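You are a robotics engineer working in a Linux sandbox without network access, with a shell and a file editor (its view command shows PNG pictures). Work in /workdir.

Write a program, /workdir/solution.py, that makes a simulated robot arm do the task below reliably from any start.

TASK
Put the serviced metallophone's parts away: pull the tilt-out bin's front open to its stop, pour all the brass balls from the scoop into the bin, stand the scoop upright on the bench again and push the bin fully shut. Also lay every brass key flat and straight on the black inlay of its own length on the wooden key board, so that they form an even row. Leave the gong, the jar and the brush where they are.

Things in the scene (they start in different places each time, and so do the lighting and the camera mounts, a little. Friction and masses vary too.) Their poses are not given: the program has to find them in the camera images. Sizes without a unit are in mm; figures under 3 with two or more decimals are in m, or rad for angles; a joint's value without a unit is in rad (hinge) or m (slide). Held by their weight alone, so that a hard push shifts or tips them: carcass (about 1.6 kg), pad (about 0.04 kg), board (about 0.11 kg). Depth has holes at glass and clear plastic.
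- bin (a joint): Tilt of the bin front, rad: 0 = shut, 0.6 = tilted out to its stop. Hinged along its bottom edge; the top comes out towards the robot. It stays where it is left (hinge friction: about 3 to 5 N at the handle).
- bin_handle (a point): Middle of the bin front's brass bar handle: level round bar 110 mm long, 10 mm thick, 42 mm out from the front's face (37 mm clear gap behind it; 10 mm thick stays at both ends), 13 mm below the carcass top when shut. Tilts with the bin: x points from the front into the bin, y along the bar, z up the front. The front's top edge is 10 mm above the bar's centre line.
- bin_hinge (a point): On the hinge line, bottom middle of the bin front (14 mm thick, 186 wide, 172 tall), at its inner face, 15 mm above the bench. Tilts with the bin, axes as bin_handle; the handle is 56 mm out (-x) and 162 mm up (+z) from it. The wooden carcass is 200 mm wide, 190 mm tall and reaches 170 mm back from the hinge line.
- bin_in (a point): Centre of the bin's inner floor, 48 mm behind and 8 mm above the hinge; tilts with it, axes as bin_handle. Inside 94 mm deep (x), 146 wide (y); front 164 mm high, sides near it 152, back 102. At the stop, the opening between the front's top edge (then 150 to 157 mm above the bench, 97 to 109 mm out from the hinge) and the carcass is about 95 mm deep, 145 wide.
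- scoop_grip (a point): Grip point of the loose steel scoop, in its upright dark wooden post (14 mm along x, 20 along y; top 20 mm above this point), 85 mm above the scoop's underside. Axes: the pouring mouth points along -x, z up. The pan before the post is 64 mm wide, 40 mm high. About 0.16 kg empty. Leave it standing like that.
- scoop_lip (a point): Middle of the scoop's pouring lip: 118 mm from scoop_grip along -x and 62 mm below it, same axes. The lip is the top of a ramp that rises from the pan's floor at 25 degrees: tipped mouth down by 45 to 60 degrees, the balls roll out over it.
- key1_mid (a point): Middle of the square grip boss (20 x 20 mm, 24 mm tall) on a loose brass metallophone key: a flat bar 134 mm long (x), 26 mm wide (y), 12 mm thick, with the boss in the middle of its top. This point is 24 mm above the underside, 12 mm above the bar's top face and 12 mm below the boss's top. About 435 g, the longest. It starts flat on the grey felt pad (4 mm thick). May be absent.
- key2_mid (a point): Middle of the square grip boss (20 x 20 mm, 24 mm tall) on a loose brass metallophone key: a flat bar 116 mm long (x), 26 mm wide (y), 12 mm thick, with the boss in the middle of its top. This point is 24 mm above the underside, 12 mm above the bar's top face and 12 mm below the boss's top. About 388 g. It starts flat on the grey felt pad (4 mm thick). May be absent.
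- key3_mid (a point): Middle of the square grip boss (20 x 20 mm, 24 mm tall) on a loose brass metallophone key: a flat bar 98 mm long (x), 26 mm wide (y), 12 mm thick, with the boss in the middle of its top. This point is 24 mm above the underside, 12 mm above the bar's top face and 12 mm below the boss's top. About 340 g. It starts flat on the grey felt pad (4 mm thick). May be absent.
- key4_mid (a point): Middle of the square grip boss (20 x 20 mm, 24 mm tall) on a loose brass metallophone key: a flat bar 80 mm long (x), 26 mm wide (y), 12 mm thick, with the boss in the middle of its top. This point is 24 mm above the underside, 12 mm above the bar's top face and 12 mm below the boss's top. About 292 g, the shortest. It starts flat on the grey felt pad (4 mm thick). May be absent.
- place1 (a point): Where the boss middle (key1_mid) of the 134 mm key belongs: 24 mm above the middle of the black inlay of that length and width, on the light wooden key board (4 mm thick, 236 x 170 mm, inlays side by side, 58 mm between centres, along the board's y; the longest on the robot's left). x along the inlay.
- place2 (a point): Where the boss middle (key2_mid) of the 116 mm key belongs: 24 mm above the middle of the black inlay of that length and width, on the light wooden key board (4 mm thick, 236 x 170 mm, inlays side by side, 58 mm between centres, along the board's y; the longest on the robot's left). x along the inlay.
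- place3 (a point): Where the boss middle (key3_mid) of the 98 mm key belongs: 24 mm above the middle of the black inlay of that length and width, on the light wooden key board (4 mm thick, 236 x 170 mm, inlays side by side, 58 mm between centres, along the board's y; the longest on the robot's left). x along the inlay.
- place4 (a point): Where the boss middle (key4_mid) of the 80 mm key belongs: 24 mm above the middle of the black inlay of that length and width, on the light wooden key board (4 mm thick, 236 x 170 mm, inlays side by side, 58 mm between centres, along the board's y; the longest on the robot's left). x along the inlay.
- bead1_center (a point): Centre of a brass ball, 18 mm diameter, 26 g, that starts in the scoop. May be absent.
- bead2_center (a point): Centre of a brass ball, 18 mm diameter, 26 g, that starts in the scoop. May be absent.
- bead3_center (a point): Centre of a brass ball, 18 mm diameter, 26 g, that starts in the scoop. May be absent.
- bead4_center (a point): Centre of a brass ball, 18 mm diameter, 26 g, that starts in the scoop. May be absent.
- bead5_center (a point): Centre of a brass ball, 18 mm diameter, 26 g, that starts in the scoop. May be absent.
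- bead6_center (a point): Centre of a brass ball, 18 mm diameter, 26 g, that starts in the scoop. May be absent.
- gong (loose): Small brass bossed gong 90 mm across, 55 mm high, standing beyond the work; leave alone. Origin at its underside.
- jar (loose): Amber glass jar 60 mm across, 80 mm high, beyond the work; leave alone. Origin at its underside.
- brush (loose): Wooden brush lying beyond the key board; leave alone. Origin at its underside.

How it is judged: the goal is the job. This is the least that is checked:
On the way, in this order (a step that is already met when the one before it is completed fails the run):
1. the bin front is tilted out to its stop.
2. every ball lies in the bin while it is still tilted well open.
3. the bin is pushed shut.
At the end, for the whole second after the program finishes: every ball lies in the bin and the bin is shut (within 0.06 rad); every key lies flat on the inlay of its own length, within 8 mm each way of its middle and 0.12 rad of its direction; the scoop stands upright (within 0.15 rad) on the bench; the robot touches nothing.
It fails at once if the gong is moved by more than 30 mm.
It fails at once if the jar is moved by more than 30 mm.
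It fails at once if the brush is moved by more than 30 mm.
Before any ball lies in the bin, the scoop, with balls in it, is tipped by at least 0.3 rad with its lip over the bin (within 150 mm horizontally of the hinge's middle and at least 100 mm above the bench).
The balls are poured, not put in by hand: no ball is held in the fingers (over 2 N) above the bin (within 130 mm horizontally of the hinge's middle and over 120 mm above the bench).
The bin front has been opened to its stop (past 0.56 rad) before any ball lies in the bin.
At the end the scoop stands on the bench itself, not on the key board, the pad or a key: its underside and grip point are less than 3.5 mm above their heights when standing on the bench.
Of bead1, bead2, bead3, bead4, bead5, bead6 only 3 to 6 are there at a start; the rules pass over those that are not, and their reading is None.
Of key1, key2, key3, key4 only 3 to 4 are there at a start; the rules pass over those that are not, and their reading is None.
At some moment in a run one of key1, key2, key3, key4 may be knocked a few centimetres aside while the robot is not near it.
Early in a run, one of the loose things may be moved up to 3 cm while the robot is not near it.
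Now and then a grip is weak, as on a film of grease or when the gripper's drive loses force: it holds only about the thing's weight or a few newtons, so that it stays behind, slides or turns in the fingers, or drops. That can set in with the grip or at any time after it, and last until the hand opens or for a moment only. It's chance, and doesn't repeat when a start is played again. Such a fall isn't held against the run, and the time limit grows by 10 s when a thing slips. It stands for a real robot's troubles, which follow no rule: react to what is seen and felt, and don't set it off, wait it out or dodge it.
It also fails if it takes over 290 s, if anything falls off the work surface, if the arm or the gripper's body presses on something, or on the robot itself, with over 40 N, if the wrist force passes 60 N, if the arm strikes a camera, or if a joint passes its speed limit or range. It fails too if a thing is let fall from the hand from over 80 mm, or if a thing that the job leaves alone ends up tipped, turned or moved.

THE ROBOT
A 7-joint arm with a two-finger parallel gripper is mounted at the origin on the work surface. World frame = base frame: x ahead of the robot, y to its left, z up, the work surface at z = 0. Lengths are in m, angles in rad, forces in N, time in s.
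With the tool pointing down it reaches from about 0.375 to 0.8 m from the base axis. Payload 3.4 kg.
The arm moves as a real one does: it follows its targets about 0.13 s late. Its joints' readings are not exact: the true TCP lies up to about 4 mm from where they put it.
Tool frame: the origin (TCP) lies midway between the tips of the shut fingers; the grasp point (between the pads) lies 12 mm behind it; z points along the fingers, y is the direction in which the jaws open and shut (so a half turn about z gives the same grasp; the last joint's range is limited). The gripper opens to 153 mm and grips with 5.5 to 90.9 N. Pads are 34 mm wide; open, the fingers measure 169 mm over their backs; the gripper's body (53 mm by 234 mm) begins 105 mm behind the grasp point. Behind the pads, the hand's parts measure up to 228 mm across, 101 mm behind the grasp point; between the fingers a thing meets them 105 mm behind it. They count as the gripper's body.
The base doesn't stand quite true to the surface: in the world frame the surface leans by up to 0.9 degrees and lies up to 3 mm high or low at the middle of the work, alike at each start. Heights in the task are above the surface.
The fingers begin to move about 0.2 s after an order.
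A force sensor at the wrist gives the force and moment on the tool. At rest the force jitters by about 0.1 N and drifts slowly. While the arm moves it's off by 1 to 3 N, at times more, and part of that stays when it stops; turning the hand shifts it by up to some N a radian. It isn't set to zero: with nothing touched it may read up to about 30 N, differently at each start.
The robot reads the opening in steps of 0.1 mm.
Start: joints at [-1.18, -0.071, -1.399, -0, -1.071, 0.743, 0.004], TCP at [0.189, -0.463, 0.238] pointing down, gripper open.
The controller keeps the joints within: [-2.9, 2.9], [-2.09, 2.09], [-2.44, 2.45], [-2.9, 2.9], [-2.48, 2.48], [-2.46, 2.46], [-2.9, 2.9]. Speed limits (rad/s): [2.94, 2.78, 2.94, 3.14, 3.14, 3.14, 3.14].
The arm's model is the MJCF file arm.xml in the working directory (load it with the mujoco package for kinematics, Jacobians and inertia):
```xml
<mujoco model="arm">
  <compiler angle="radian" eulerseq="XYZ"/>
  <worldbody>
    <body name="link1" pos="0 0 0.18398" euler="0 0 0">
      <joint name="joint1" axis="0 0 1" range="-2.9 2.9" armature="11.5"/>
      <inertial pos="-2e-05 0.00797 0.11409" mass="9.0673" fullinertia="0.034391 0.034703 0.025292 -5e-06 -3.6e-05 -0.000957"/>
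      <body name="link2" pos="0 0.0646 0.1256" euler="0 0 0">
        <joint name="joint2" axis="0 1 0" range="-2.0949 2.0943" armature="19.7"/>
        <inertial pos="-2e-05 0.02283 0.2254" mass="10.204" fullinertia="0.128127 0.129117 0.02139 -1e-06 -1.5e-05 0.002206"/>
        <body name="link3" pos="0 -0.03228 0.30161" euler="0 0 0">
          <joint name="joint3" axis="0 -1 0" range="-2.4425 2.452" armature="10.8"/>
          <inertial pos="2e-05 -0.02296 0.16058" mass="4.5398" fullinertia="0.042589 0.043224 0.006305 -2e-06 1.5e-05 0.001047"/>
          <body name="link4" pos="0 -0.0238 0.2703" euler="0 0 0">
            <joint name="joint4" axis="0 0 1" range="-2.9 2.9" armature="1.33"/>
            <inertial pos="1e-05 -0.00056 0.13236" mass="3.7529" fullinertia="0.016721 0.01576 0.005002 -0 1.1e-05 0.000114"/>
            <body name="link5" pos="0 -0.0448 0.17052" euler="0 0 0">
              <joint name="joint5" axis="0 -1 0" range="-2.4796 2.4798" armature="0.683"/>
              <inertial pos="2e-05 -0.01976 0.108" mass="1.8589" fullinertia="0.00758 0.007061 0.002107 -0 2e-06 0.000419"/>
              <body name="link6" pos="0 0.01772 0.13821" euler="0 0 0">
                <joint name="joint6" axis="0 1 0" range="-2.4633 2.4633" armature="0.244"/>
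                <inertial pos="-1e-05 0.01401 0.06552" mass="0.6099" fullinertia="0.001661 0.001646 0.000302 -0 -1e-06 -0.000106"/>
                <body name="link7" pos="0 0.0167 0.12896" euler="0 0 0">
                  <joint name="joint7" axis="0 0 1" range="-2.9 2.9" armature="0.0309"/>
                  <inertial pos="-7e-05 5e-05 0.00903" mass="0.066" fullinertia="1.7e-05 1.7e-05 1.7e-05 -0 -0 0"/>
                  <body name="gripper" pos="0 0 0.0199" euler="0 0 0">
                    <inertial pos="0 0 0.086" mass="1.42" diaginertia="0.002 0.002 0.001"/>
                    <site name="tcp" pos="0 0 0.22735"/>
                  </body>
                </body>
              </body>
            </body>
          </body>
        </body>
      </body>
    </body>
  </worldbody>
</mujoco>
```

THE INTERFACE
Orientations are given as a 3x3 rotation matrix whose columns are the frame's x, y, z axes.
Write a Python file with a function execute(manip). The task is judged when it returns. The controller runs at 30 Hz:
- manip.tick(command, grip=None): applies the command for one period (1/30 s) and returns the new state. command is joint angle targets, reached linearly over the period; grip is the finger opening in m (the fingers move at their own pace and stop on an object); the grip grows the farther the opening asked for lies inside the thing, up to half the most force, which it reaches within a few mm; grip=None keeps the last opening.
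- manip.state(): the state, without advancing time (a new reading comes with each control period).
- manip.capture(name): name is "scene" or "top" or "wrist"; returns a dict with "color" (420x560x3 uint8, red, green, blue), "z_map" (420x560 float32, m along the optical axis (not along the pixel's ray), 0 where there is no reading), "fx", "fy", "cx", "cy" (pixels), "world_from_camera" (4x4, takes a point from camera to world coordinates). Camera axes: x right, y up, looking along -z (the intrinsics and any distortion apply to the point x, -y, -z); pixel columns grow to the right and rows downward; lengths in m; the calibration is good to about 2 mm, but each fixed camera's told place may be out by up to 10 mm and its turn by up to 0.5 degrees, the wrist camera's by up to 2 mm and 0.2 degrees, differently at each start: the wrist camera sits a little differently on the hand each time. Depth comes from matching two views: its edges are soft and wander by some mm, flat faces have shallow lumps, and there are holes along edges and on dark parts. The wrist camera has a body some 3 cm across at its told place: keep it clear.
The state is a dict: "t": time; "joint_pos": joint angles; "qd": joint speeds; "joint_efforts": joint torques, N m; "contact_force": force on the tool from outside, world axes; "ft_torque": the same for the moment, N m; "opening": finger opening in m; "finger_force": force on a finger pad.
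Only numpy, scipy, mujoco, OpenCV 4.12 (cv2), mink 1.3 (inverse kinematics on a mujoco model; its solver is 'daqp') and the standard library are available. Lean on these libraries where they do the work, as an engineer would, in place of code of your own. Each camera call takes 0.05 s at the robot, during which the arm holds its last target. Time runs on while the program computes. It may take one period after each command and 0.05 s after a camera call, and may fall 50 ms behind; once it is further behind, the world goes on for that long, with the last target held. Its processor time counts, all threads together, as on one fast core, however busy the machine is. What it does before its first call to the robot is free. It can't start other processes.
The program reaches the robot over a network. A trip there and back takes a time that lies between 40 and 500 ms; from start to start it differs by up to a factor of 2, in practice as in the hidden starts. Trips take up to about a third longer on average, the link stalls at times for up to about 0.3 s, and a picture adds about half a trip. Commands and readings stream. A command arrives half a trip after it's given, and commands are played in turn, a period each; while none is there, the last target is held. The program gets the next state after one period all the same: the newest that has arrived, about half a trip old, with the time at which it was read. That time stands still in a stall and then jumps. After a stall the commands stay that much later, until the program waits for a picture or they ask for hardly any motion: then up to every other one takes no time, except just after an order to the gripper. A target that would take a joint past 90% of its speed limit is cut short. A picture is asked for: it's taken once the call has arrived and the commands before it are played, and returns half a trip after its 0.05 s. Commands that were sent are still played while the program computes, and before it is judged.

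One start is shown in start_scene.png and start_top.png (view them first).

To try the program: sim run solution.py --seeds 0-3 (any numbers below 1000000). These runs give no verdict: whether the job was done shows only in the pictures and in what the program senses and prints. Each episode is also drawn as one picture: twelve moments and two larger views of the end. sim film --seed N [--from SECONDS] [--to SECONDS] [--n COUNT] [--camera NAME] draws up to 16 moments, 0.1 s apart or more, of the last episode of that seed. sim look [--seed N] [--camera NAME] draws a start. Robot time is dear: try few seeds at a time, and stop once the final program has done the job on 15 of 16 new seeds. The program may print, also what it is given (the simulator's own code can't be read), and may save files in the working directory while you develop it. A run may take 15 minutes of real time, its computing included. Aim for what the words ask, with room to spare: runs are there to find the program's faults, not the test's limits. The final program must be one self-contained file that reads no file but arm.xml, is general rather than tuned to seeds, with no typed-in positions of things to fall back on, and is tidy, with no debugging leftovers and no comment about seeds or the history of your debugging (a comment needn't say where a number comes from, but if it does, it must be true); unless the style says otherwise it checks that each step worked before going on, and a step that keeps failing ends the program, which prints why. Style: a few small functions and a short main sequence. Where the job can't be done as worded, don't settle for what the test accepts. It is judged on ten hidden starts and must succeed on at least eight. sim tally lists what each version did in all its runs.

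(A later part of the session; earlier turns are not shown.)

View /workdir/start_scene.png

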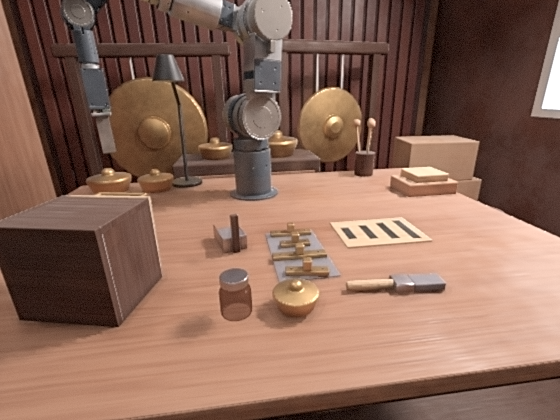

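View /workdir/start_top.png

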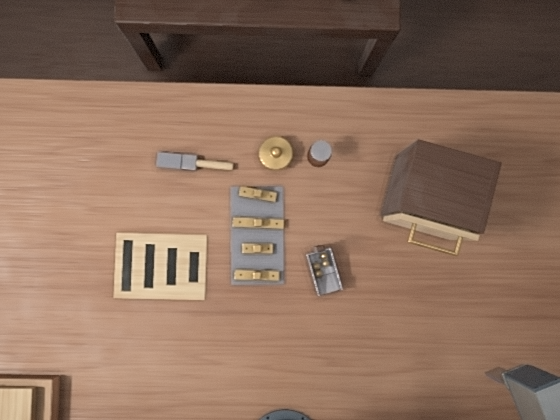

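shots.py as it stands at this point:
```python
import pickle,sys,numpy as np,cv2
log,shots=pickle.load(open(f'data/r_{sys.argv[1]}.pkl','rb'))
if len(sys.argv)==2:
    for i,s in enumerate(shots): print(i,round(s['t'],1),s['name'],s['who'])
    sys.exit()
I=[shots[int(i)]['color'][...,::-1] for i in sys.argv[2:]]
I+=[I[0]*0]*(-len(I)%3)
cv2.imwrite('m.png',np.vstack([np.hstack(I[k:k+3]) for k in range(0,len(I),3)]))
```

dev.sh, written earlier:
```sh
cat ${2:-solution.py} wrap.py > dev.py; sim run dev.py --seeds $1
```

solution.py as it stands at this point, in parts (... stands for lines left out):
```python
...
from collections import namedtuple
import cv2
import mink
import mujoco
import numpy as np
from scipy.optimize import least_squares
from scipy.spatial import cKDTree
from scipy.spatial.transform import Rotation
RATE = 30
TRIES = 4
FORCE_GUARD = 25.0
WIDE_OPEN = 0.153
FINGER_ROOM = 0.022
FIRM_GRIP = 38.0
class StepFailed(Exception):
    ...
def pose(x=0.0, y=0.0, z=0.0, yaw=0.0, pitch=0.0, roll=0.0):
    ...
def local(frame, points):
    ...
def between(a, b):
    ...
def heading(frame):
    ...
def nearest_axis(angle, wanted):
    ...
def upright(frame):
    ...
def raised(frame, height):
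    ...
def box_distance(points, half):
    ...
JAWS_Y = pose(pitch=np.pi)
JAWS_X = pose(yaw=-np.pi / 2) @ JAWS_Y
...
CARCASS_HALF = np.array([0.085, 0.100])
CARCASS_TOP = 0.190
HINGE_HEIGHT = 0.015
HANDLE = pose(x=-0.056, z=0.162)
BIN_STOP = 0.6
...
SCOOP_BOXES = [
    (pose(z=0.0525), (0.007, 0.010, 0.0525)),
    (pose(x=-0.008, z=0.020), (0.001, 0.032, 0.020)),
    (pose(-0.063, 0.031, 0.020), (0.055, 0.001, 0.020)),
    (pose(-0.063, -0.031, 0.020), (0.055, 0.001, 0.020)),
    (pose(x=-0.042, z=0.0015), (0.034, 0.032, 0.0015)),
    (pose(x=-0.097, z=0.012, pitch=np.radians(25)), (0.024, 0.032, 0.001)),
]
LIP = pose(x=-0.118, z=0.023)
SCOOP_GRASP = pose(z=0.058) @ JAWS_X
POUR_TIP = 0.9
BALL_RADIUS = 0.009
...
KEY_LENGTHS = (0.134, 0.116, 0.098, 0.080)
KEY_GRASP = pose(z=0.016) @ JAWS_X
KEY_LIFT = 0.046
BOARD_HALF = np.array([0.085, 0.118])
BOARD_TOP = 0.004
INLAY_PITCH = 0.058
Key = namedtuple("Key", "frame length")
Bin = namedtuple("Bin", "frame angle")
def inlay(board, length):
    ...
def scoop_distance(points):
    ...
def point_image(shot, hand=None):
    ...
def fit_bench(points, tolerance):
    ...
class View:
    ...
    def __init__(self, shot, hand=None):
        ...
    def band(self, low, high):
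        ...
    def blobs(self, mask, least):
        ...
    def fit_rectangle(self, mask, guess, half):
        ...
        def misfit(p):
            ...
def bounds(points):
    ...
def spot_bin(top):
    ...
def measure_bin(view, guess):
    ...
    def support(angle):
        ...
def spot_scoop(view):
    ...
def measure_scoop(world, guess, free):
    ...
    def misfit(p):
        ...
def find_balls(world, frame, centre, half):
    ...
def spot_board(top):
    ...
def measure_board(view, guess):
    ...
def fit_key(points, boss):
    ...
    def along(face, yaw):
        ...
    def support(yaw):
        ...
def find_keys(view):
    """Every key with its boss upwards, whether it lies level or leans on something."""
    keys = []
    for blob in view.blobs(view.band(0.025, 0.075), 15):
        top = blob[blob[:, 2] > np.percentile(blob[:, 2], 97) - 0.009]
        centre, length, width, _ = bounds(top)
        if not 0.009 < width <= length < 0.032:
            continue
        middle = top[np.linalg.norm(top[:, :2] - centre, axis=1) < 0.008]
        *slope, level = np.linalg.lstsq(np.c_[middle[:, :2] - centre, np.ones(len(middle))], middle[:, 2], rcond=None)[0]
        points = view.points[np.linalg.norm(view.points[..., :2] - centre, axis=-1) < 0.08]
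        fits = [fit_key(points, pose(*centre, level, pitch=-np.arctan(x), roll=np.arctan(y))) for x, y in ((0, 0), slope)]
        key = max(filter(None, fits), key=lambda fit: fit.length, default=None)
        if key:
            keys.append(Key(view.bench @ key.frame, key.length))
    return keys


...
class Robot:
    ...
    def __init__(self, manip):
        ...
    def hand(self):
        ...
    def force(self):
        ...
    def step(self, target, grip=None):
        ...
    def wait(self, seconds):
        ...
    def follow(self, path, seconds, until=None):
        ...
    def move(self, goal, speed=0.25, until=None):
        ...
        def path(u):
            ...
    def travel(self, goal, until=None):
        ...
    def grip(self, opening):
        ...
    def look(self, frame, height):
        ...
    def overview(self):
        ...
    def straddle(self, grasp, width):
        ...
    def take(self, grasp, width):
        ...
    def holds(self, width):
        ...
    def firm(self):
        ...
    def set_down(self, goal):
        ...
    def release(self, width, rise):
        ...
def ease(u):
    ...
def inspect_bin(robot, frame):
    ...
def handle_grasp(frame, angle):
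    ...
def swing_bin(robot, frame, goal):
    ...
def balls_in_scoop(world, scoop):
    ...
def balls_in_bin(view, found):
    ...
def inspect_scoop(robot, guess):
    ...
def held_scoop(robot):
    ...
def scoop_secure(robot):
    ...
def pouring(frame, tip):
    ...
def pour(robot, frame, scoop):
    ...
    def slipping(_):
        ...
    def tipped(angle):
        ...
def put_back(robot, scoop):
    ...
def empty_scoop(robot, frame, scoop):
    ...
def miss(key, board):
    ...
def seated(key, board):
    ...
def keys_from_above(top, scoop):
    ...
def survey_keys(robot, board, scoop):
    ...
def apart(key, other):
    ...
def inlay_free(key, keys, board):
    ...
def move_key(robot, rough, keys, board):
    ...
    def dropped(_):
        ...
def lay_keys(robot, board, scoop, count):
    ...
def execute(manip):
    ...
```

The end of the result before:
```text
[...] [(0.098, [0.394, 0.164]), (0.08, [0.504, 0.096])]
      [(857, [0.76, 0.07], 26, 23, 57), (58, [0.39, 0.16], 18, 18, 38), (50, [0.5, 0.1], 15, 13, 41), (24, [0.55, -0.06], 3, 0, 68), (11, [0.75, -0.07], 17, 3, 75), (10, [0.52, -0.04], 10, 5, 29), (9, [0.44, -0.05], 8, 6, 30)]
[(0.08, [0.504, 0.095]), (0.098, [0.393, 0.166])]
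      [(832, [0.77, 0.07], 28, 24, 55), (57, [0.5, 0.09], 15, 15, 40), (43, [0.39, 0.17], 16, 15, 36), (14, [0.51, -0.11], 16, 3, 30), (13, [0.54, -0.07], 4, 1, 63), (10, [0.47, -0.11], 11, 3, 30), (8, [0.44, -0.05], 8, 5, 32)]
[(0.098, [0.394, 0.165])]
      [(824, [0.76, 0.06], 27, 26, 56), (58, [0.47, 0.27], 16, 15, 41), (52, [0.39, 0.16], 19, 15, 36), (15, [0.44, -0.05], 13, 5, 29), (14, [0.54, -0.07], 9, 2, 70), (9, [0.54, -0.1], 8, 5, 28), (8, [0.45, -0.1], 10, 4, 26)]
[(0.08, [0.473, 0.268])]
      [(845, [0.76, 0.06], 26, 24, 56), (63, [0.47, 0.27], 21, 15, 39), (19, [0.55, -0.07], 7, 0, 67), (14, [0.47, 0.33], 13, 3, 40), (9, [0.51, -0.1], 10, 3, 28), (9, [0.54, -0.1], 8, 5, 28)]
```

```bash
cd /workdir; sed -i 's/if not 0.009 < width <= length < 0.032:/if not 0.009 < width <= length < 0.032 or bounds(blob)[2] > 0.06:/' solution.py; time sh dev.sh 2-7
```

```text
seed 2: ran (126.46 s, 3.85 s of it while the program computed)
  peaks (forces smoothed over 0.04 s; joint_speed as a share of its limit): {'wrist_N': 14.05, 'joint_speed': 0.57}
  printed:
    bin [ 0.5556 -0.3312  0.0182] -0.265850043887229 0.07500000000000002
    bin [ 0.555  -0.3312  0.0183] -0.26350169921721356 0.6000000000000001
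    scoop [ 0.5882 -0.1186  0.0021] -0.1273860386860557 6
    held [0.0007 0.     0.0005] [ 0.     -0.0053 -0.    ]
    held [ 0.0023 -0.      0.0006] [-0.      0.0082  0.    ]
    held [ 0.0005 -0.      0.0006] [ 0.     -0.0019  0.    ]
    scoop [ 0.5901 -0.1183  0.0021] -0.12384358632532397 0
    in bin 5 6
    bin [ 0.5551 -0.3315  0.0182] -0.2628428201793156 0.6000000000000001
    bin [ 0.5568 -0.332   0.0182] -0.2607524017449379 -0.004999999999999994
    board [ 0.5309  0.3428 -0.0003] 0.038333910732727815 4 []
    key 0.134 [0.5032 0.0876 0.0052] 1.7499419034100625 [-0.0013 -0.0041]
    board [ 0.531   0.3429 -0.0003] 0.040555191905369006 4 [(0.134, array([ 0.0009, -0.0018, -0.0001, -0.0068]))]
    key 0.116 [0.5713 0.0827 0.0051] 1.6278003997118171 [-0.001  -0.0042]
    board [ 0.531   0.3429 -0.0003] 0.040080177668111026 4 [(0.134, array([ 0.0001, -0.0016, -0.    , -0.0078])), (0.116, array([ 0.0001, -0.0009,  0.    , -0.0004]))]
    key 0.098 [0.4327 0.0866 0.0054] 1.6980283888086247 [-0.0011 -0.0042]
    board [ 0.5308  0.3429 -0.0003] 0.03879806431780465 4 [(0.134, array([ 0.0003, -0.0016, -0.0001, -0.0061])), (0.098, array([ 0.001 , -0.    , -0.0002,  0.0062])), (0.116, array([ 0.0007, -0.001 , -0.0002,  0.0034]))]
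    key 0.08 [0.6167 0.1318 0.0049] 1.696280516824514 [-0.001 -0.004]
    board [ 0.5308  0.3429 -0.0003] 0.03884806536120023 4 [(0.134, array([ 0.0004, -0.0014, -0.0001, -0.0063])), (0.08, array([0.0008, 0.0001, 0.0001, 0.0016])), (0.116, array([ 0.0006, -0.0011, -0.0002,  0.0018])), (0.098, array([ 0.0013, -0.    , -0.    ,  0.0061]))]
    done
    tag 49736
seed 3: ran (109.97 s, 2.73 s of it while the program computed)
  peaks (forces smoothed over 0.04 s; joint_speed as a share of its limit): {'wrist_N': 15.01, 'joint_speed': 0.6}
  printed:
    bin [ 0.5457 -0.3495  0.0193] -0.11293155088025865 0.010000000000000009
    bin [ 0.5449 -0.3492  0.0193] -0.110311952013152 0.6000000000000001
    scoop [ 0.5621 -0.0926  0.0032] 0.15330308505500406 5
    held [0.0007 0.     0.0001] [-0.      0.0025  0.    ]
    held [0.0012 0.     0.0004] [-0.      0.0034 -0.    ]
    held [0.0012 0.     0.0016] [-0.      0.0063  0.    ]
    scoop [ 0.5644 -0.0909  0.0032] 0.15950462679696373 0
    in bin 5 5
    bin [ 0.545  -0.3491  0.0193] -0.11180167778466929 0.6000000000000001
    bin [ 0.5475 -0.35    0.0192] -0.10935420836398214 6.938893903907228e-18
    board [0.4912 0.3323 0.0008] 0.10945265884550115 3 []
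    key 0.134 [0.4311 0.0821 0.0065] 1.6732325287344236 [ 0.0021 -0.0033]
    board [0.4911 0.3323 0.0008] 0.1120764804748648 3 [(0.134, array([ 0.0025, -0.0011, -0.0002, -0.0093]))]
    key 0.116 [0.5008 0.0915 0.0063] 1.7121327429202433 [ 0.002  -0.0033]
    board [0.4913 0.3324 0.0008] 0.1116005880756481 3 [(0.134, array([ 0.002 , -0.0013, -0.0001, -0.0056])), (0.116, array([ 0.0012, -0.0016, -0.    ,  0.001 ]))]
    key 0.098 [0.6159 0.1589 0.0058] 1.836821807545685 [ 0.0019 -0.0028]
    board [0.4911 0.3323 0.0008] 0.1102720661434352 3 [(0.134, array([ 0.0023, -0.002 , -0.0004, -0.0034])), (0.116, array([ 0.0013, -0.0015, -0.    ,  0.0035])), (0.098, array([ 0.0027, -0.0003, -0.0002,  0.0099]))]
    done
    tag 50993
seed 4: ran (145.01 s, 3.89 s of it while the program computed)
  peaks (forces smoothed over 0.04 s; joint_speed as a share of its limit): {'wrist_N': 39.1, 'joint_speed': 0.58}
  printed:
    bin [ 0.59   -0.3196  0.0178] -0.2632966506447039 0.07000000000000002
    bin [ 0.6137 -0.3118  0.0179] -0.2480685487072231 0.3450000000000001
    bin [ 0.6138 -0.3118  0.0177] -0.2495591898541949 0.5950000000000001
    scoop [ 0.5561 -0.0772  0.002 ] 0.2347143724650801 5
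    held [ 0.001  -0.     -0.0001] [-0.     0.007  0.   ]
    held [ 0.0062  0.     -0.0001] [-0.      0.0191 -0.    ]
    held [ 0.0015 -0.      0.0013] [-0.      0.0095  0.    ]
    scoop [ 0.5582 -0.075   0.002 ] 0.23317345935220216 0
    in bin 5 5
    bin [ 0.6138 -0.312   0.0177] -0.25058236624360486 0.5950000000000001
    bin [ 0.6165 -0.3123  0.0177] -0.25114667428948645 0.0050000000000000044
    board [ 0.513   0.3489 -0.0004] -0.046860966491079833 4 []
    key 0.134 [0.5172 0.0847 0.0048] 1.4533523987679013 [ 0.002 -0.003]
    board [ 0.5131  0.3488 -0.0004] -0.049752355234696274 4 [(0.134, array([ 0.0014, -0.0018, -0.0003,  0.0022]))]
    key 0.116 [0.6537 0.0907 0.0046] 1.4630784295921717 [ 0.0018 -0.0029]
    board [ 0.513   0.3489 -0.0004] -0.04967470114146646 4 [(0.134, array([ 0.0014, -0.0017, -0.0003,  0.0041])), (0.116, array([ 0.0023, -0.0007, -0.0003,  0.0016]))]
    key 0.098 [0.4453 0.0896 0.0049] 1.6706730351633108 [ 0.0014 -0.0028]
    board [ 0.5129  0.3488 -0.0004] -0.04746411112107626 4 [(0.134, array([ 0.0019, -0.0017, -0.0002,  0.0001])), (0.116, array([ 0.0021, -0.0006, -0.0002, -0.001 ]))]
    key 0.098 [0.4451 0.0906 0.0049] 1.6690644727065047 [ 0.0013 -0.0028]
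    board [ 0.5128  0.349  -0.0004] -0.0495581144284338 4 [(0.134, array([ 0.0017, -0.0016, -0.0002,  0.0053])), (0.116, array([ 0.0027, -0.0012, -0.0004,  0.0015])), (0.098, array([ 0.0027, -0.0005, -0.0002,  0.0056]))]
    key 0.08 [0.5913 0.091  0.0045] 1.7034542237701389 [ 0.0011 -0.0031]
    board [ 0.5128  0.3488 -0.0004] -0.04750616946567849 4 [(0.134, array([ 0.0015, -0.0017, -0.0002,  0.0017])), (0.08, array([ 0.0026,  0.0007, -0.0005,  0.0003])), (0.116, array([ 0.0026, -0.0012, -0.0003,  0.0022])), (0.098, array([ 0.0028, -0.0004, -0.0002,  0.0025]))]
    done
    WEAK at 106.85 after 0.2 lay_keys/move_key/move/follow/step [(27.6, 19.8), (16.9, 19.9), (16.9, 19.9), (16.9, 19.9), (16.9, 19.9), (16.9, 19.9), (0.0, 24.7), (0.0, 40.5), (0.0, 41.9), (0.0, 42.0), (0.0, 42.0), (0.0, 42.0)]
    tag 48431
seed 5: ran (129.72 s, 3.26 s of it while the program computed)
  peaks (forces smoothed over 0.04 s; joint_speed as a share of its limit): {'wrist_N': 26.98, 'joint_speed': 0.57}
  printed:
    bin [ 0.5809 -0.3082  0.0179] -0.20386615969387128 0.0050000000000000044
    bin [ 0.5787 -0.3073  0.0178] -0.20774949996714326 0.6000000000000001
    scoop [ 0.5543 -0.1212  0.0021] -0.2595907336666819 6
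    held [ 0.0007  0.     -0.    ] [ 0.     -0.0038 -0.    ]
    held [ 0.0011 -0.      0.0006] [-0.      0.0031  0.    ]
    held [0.0008 0.     0.001 ] [-0.      0.0056 -0.    ]
    scoop [ 0.5563 -0.1207  0.0021] -0.25854696236453556 0
    in bin 6 6
    bin [ 0.5789 -0.3072  0.0179] -0.20739786842941405 0.6000000000000001
    bin [ 0.581  -0.3087  0.0178] -0.202950494604914 6.938893903907228e-18
    board [ 0.4628  0.3392 -0.0002] -0.06585646031565812 4 []
    key 0.134 [0.5713 0.0829 0.0048] 1.4274790205221461 [ 0.001 -0.004]
    board [ 0.463   0.3394 -0.0002] -0.06820904704228481 4 [(0.134, array([ 0.0027, -0.0038, -0.0003,  0.0014]))]
    key 0.116 [0.4352 0.0943 0.005 ] 1.532011645482049 [ 0.0009 -0.0037]
    board [ 0.4629  0.3394 -0.0002] -0.06586847109775987 4 [(0.134, array([ 0.0026, -0.0035, -0.0002, -0.0045])), (0.116, array([ 0.0038, -0.0033, -0.0003,  0.0047]))]
    key 0.098 [0.5021 0.095  0.0049] 1.3626077177610865 [ 0.0013 -0.0037]
    board [ 0.4628  0.3393 -0.0002] -0.06702552759879242 4 [(0.134, array([ 0.0035, -0.0035, -0.0001,  0.0007])), (0.098, array([ 0.0034, -0.0019, -0.0002,  0.0108])), (0.116, array([ 0.0035, -0.0032, -0.0001,  0.0025]))]
    key 0.08 [0.6586 0.044  0.005 ] 1.3713417251023146 [ 0.001  -0.0043]
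    board [ 0.4629  0.3393 -0.0002] -0.06847433938527488 4 [(0.08, array([ 0.0033, -0.0017, -0.0001, -0.0009])), (0.134, array([ 0.0028, -0.0034, -0.0001,  0.0027])), (0.116, array([ 0.0036, -0.0031, -0.0002,  0.0039])), (0.098, array([ 0.0034, -0.0021, -0.0001,  0.0119]))]
    done
    tag 49447
seed 6: ran (110.67 s, 3.29 s of it while the program computed)
  peaks (forces smoothed over 0.04 s; joint_speed as a share of its limit): {'wrist_N': 13.5, 'joint_speed': 0.58}
  printed:
    bin [ 0.5685 -0.3368  0.0197] -0.17680196497642947 0.12000000000000002
    bin [ 0.5671 -0.3366  0.0197] -0.17682110097719445 0.6000000000000001
    scoop [ 0.5799 -0.0878  0.0035] 0.11808030848813487 5
    held [0.0006 0.     0.0001] [ 0.     -0.0021  0.    ]
    held [ 0.0012 -0.      0.0008] [-0.      0.0056  0.    ]
    held [0.0008 0.     0.0014] [ 0.     -0.0008 -0.    ]
    scoop [ 0.582  -0.0866  0.0035] 0.12236298185066835 0
    in bin 5 5
    bin [ 0.5671 -0.3368  0.0197] -0.17423462048798802 0.6000000000000001
    bin [ 0.5687 -0.3373  0.0197] -0.17339830633334147 6.938893903907228e-18
    board [0.4864 0.338  0.0011] -0.004542464621615467 3 []
    key 0.116 [0.6486 0.1013 0.0064] 1.445906918943057 [ 0.0023 -0.0028]
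    board [0.4865 0.338  0.0011] -0.00022050906947936245 3 [(0.116, array([ 0.001 , -0.0018,  0.0001, -0.0051]))]
    key 0.134 [0.4495 0.1495 0.0064] 1.2240104597804198 [ 0.0028 -0.0015]
    board [0.4864 0.338  0.0011] -0.006217161989821512 3 [(0.134, array([ 0.0002, -0.001 ,  0.    ,  0.0065])), (0.116, array([ 0.0009, -0.0019,  0.    ,  0.0034]))]
    key 0.08 [0.5751 0.098  0.0064] 1.4844286185135376 [ 0.0022 -0.0027]
    board [0.4865 0.3381 0.0011] -0.002171289894428369 3 [(0.134, array([ 0.0007, -0.0009,  0.0001,  0.0056])), (0.08, array([ 0.0012,  0.0002, -0.0001, -0.0034])), (0.116, array([ 0.0012, -0.0016, -0.    , -0.0037]))]
    done
    tag 51986
seed 7: ran (121.52 s, 3.19 s of it while the program computed)
  peaks (forces smoothed over 0.04 s; joint_speed as a share of its limit): {'wrist_N': 50.28, 'joint_speed': 0.55}
  printed:
    bin [ 0.5739 -0.299   0.019 ] -0.2219674357479489 0.03500000000000002
    bin [ 0.5727 -0.2992  0.019 ] -0.2176450827575342 0.6000000000000001
    scoop [ 0.6013 -0.1072  0.0033] 0.19087393598636376 4
    held [ 0.0003 -0.      0.0004] [ 0.     -0.0004 -0.    ]
    held [ 0.001  -0.      0.0008] [-0.      0.0022  0.    ]
    held [ 0.0012 -0.      0.0046] [-0.     -0.0003  0.    ]
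    scoop [ 0.6035 -0.1053  0.0032] 0.19747343243865312 0
    in bin 4 4
    bin [ 0.5728 -0.2992  0.019 ] -0.217895077438942 0.6000000000000001
    bin [ 0.5751 -0.2996  0.019 ] -0.2165078470221468 -0.004999999999999994
    board [0.4806 0.3307 0.001 ] 0.05451860141225913 3 []
    key 0.134 [0.4998 0.0856 0.0063] 1.5854657630422797 [ 0.0001 -0.002 ]
    board [0.4805 0.3307 0.001 ] 0.05300687572856331 3 []
    key 0.116 [0.5322 0.0635 0.0061] 1.5845983130748924 [ 0.0001 -0.0025]
    board [0.4806 0.3307 0.001 ] 0.05604424600847364 3 [(0.116, array([ 0.0015, -0.0007, -0.0002, -0.0038]))]
    key 0.134 [0.4998 0.087  0.0063] 1.5857061649334037 [ 0.0001 -0.0021]
    board [0.4805 0.3307 0.001 ] 0.055324468031695065 3 [(0.134, array([ 0.0006, -0.0003, -0.0001,  0.0039])), (0.116, array([ 0.0015, -0.0008, -0.0002, -0.0113]))]
    key 0.098 [0.426  0.0778 0.0062] 1.5622899542405015 [ 0.0003 -0.002 ]
    board [0.4806 0.3307 0.001 ] 0.05475034021395345 3 [(0.134, array([ 0.0004, -0.001 , -0.0003,  0.0041])), (0.116, array([ 0.0016, -0.0004, -0.0003, -0.0027])), (0.098, array([ 0.0011,  0.0005, -0.0005,  0.0076]))]
    done
    WEAK at 66.36 after 0.2 lay_keys/move_key/take/grip/wait/step [(24.1, 19.8), (22.2, 19.8), (22.2, 19.8), (0.0, 28.8), (0.0, 41.1), (0.0, 42.0), (0.0, 42.0), (0.0, 42.0), (0.0, 42.0), (0.0, 42.0), (0.0, 42.0), (0.0, 42.0)]
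    tag 47823
seed 2 drawn, picture: /workdir/pics/film_11_2.png
seed 3 drawn, picture: /workdir/pics/film_11_3.png
seed 4 drawn, picture: /workdir/pics/film_11_4.png
seed 5 drawn, picture: /workdir/pics/film_11_5.png
seed 6 drawn, picture: /workdir/pics/film_11_6.png
seed 7 drawn, picture: /workdir/pics/film_11_7.png
6 run

real	4m22.795s
user	0m0.035s
sys	0m0.028s
```

```bash
cd /workdir; cat > peaks.py <<'E'
import pickle,sys,numpy as np
for tag in sys.argv[1:]:
    log,shots=pickle.load(open(f'data/r_{tag}.pkl','rb'));F0=log[5]['contact_force'];F=np.array([np.linalg.norm(l['contact_force']-F0) for l in log])
    for i in range(len(F)):
        if F[i]>17 and F[i]==F[max(0,i-30):i+30].max(): print(tag,round(log[i]['t'],2),(log[i]['contact_force']-F0).round(1),log[i]['who'])
E
python peaks.py 48431 49447 47823; python plot.py 48431 4 12 4; python shots.py 49736 8; cp m.png a.png; python shots.py 48431 0 1 2; python -c "
import cv2,numpy as np;a=cv2.imread('a.png');b=cv2.imread('m.png');a=cv2.resize(a[:280,100:473],(1120,840));cv2.imwrite('m.png',np.vstack([b,np.hstack([a,a[:,:560]*0])]))"
```

View /workdir/m.png

```text
48431 6.55 [-16.2   5.1  43.6] swing_bin/straddle/wait/step
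48431 7.69 [-10.6   2.7  27. ] swing_bin/follow/step
48431 138.66 [-3.4 -2.4 23.9] lay_keys/move_key/release/grip/wait/step
49447 38.56 [-5.4  2.8 27.5] empty_scoop/pour/release/grip/wait/step
49447 106.87 [-4.  -3.3 18.9] lay_keys/move_key/release/grip/wait/step
49447 123.39 [-4.1 -3.2 20. ] lay_keys/move_key/release/grip/wait/step
47823 65.42 [-14.    1.8  76. ] lay_keys/move_key/take/straddle/wait/step
4.19 [ 534.1 -291.3  330.3] [ -9.5 -10.6   0.3] [-0.9 -0.6 -0.3] 112.5 0.0 swing_bin/straddle/travel/move/follow/step
4.33 [ 534.6 -292.9  330.8] [-10.   -9.   -5.1] [ 1.6  0.9 -0.1] 83.0 0.0 swing_bin/straddle/travel/move/follow/step
4.46 [ 527.6 -299.2  330.5] [ -3.   -2.7 -27.6] [-0.4 -0.1 -0.4] 53.4 0.0 swing_bin/straddle/travel/move/follow/step
4.58 [ 522.9 -302.4  330.3] [  1.7   0.5 -62.7] [-0.7  0.6  0.2] 34.0 0.0 swing_bin/straddle/travel/move/follow/step
4.72 [ 526.  -303.6  324.5] [ -1.4   1.7 -87.6] [0.5 0.2 1.6] 32.1 0.0 swing_bin/straddle/travel/move/follow/step
4.85 [ 526.8 -303.5  299.9] [ -2.2   1.6 -76.2] [1.  0.9 2.6] 31.9 0.0 swing_bin/straddle/travel/move/follow/step
4.99 [ 524.8 -302.1  260.9] [ -0.2   0.2 -37.9] [ 0.2  0.4 -0.8] 31.9 0.0 swing_bin/straddle/grip/wait/step
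5.12 [ 522.1 -300.5  231. ] [ 2.5 -1.4 -8. ] [ 0.2  0.9 -2.3] 31.9 0.0 swing_bin/straddle/grip/wait/step
5.26 [ 522.2 -300.5  221.2] [ 2.4 -1.4  1.8] [ 0.1  0.2 -0.9] 31.9 0.0 swing_bin/straddle/grip/wait/step
5.39 [ 525.3 -302.2  224.2] [-0.7  0.3 -1.2] [-0.3  0.5  0.5] 31.9 0.0 swing_bin/straddle/grip/wait/step
5.53 [ 525.9 -302.4  225.3] [-1.3  0.5 -2.2] [0.2 0.6 0.3] 31.9 0.0 swing_bin/straddle/move/follow/step
5.65 [ 525.4 -302.2  224.5] [-0.8  0.2 -2.4] [ 0.3  0.7 -0.1] 31.9 0.0 swing_bin/straddle/move/follow/step
5.78 [ 525.  -302.   223.2] [-0.4  0.1 -4.9] [0.1 0.6 0.3] 31.9 0.0 swing_bin/straddle/move/follow/step
5.92 [ 525.1 -302.1  220.1] [-0.5  0.2 -9. ] [-0.1  0.1  0.3] 31.9 0.0 swing_bin/straddle/move/follow/step
6.06 [ 525.  -302.1  213.9] [ -0.4   0.2 -12.5] [0.5 0.7 0. ] 31.9 0.0 swing_bin/straddle/move/follow/step
6.19 [ 524.7 -301.9  204.6] [ -0.1   0.  -14.4] [-0.3  0.7  0.6] 31.9 0.0 swing_bin/straddle/move/follow/step
6.33 [ 524.4 -301.8  193.4] [  0.2  -0.1 -13.9] [-0.3  0.3  0. ] 31.9 0.0 swing_bin/straddle/move/follow/step
6.45 [ 524.3 -301.7  182.9] [  0.3  -0.2 -11.9] [ 0.1  0.4 -0.4] 31.9 0.0 swing_bin/straddle/move/follow/step
6.59 [ 521.2 -301.1  175.2] [ 3.4 -0.8 -7.4] [-14.2   4.2  38.3] 32.1 19.3 swing_bin/straddle/wait/step
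6.72 [ 523.1 -302.3  171.1] [ 1.5  0.4 -3.3] [-7.   2.3 22. ] 32.1 11.1 swing_bin/straddle/wait/step
6.86 [ 522.6 -302.   169.6] [ 2.   0.1 -1.8] [-8.2  2.2 22.4] 32.1 11.3 swing_bin/grip/step
6.99 [ 522.6 -302.1  169.6] [ 2.   0.1 -1.8] [-8.3  2.4 22.7] 32.1 11.5 swing_bin/grip/wait/step
7.12 [ 522.4 -302.   169.5] [ 2.2  0.  -1.8] [-10.8   3.2  21. ] 28.5 11.2 swing_bin/grip/wait/step
7.26 [ 523.6 -302.5  169.4] [ 1.   0.6 -1.7] [-5.4  2.  16.4] 12.3 8.2 swing_bin/grip/wait/step
7.39 [ 523.6 -302.5  169.4] [ 1.   0.6 -1.6] [-7.   2.3 17.4] 11.1 9.1 swing_bin/grip/wait/step
7.52 [ 523.6 -302.5  169.4] [ 1.   0.6 -1.6] [-7.3  2.3 17.4] 11.1 9.2 swing_bin/grip/wait/step
7.66 [ 523.5 -302.5  169.2] [ 1.1  0.6 -6.2] [-9.   3.2 26.5] 11.1 13.1 swing_bin/follow/step
7.79 [ 523.2 -302.3  166. ] [ 1.2  0.5 -3.1] [-6.5  2.2 19.4] 11.1 9.8 swing_bin/follow/step
7.92 [ 522.6 -302.   164.2] [ 1.1  0.3 -1.6] [-7.5  2.6 18.7] 11.1 9.5 swing_bin/follow/step
8.06 [ 522.7 -302.   163.6] [ 0.   0.5 -1.5] [-7.1  2.1 17.9] 11.1 9.1 swing_bin/follow/step
8.19 [ 522.4 -301.8  163.3] [-1.2  0.8 -1.9] [-6.9  1.7 17.4] 11.1 8.8 swing_bin/follow/step
8.32 [ 521.3 -301.6  162.7] [-2.2  1.1 -2.3] [-6.2  2.1 16.2] 11.1 8.1 swing_bin/follow/step
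8.46 [ 519.6 -301.1  161.5] [-3.1  1.3 -2.6] [-6.   1.4 14.6] 11.1 7.2 swing_bin/follow/step
8.58 [ 517.6 -300.6  160.2] [-4.3  1.7 -3. ] [-4.7  0.4 12.4] 11.1 6.0 swing_bin/follow/step
8.72 [ 515.  -299.9  158.4] [-5.3  2.  -3.3] [-3.   0.6  9.9] 11.1 4.4 swing_bin/follow/step
8.86 [ 511.8 -299.   156. ] [-6.1  2.2 -3.5] [-0.5  0.1  2.8] 10.9 0.9 swing_bin/follow/step
8.98 [ 508.6 -297.7  153.1] [-4.   1.2 -1.3] [ 2.7 -0.3  2.9] 10.9 1.5 swing_bin/wait/step
9.12 [ 504.5 -296.1  151.3] [ 0.1 -0.4  0.5] [ 2.9 -0.2  1.4] 11.1 1.7 swing_bin/release/grip/step
9.25 [ 504.2 -296.2  151.7] [ 0.4 -0.4  0.2] [0.3 0.5 0.3] 10.9 0.0 swing_bin/release/grip/wait/step
9.38 [ 504.5 -296.4  151.9] [ 0.1 -0.1 -0. ] [0.  0.5 0.5] 14.5 0.0 swing_bin/release/grip/wait/step
9.52 [ 504.5 -296.5  151.8] [ 0.1 -0.   0. ] [0.2 0.5 0.3] 30.4 0.0 swing_bin/release/grip/wait/step
9.66 [ 504.5 -296.6  151.8] [0.1 0.  0. ] [0.3 0.4 0.4] 31.9 0.0 swing_bin/release/grip/wait/step
9.78 [ 504.4 -296.5  151.7] [0.2 0.  0.2] [0.1 0.3 0.3] 31.9 0.0 swing_bin/release/grip/wait/step
9.93 [ 504.3 -296.4  151.4] [ 0.3 -0.1  3.3] [0.2 0.5 0.3] 31.9 0.0 swing_bin/release/move/follow/step
10.06 [ 504.3 -296.4  152.5] [ 0.2 -0.1 15.2] [ 0.1  0.3 -0.8] 31.9 0.0 swing_bin/release/move/follow/step
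10.19 [ 503.4 -295.7  161.6] [ 1.2 -0.8 24.4] [-0.3  1.2 -0.8] 31.9 0.0 swing_bin/release/move/follow/step
10.32 [ 505.  -296.7  181. ] [-0.4  0.2 18. ] [-0.1  0.4 -0.8] 31.9 0.0 swing_bin/release/move/follow/step
10.46 [ 506.7 -297.8  198.3] [-2.1  1.2  3.5] [-0.   0.3  1.1] 31.9 0.0 swing_bin/release/move/follow/step
10.58 [ 506.2 -297.5  203.3] [-1.6  1.   0.2] [0.3 0.4 0.3] 31.9 0.0 _bin/inspect_bin/look/travel/move/follow/step
10.72 [ 504.1 -296.2  202.5] [ 0.5 -0.3 16.2] [-0.2  0.2 -0.8] 32.8 0.0 _bin/inspect_bin/look/travel/move/follow/step
10.85 [ 501.9 -294.9  209.4] [ 2.7 -1.6 41. ] [-0.2  1.  -2.1] 54.3 0.0 _bin/inspect_bin/look/travel/move/follow/step
10.98 [ 502.6 -295.4  236. ] [ 2.  -1.2 52.9] [ 0.7  1.3 -1. ] 83.4 0.0 _bin/inspect_bin/look/travel/move/follow/step
11.11 [ 504.1 -296.3  272.2] [ 0.5 -0.2 48.4] [-0.2  0.4 -0. ] 111.1 0.0 _bin/inspect_bin/look/travel/move/follow/step
11.24 [ 505.6 -297.2  309.8] [-1.   0.7 26. ] [-0.7  0.3  1.4] 140.7 0.0 _bin/inspect_bin/look/travel/move/follow/step
11.39 [ 506.3 -297.7  335.4] [-1.6  1.2  2.1] [-0.5  0.8  1.4] 152.4 0.0 _bin/inspect_bin/look/travel/move/follow/step
11.52 [ 505.3 -297.1  338.6] [ 8.5  2.7 -1.1] [ 0.2  0.7 -0. ] 152.8 0.0 _bin/inspect_bin/look/travel/move/follow/step
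11.66 [ 506.9 -294.1  335.2] [29.3  5.1  2.3] [-1.3  1.  -0.6] 152.8 0.0 _bin/inspect_bin/look/travel/move/follow/step
11.78 [ 523.7 -290.5  335.8] [29.6  5.6  1.7] [-0.3  0.2  0.1] 152.8 0.0 _bin/inspect_bin/look/travel/move/follow/step
11.93 [ 549.  -285.9  335.7] [6.8 1.6 1.8] [1.  0.2 1.5] 152.8 0.0 swing_bin/inspect_bin/look/wait/step
```

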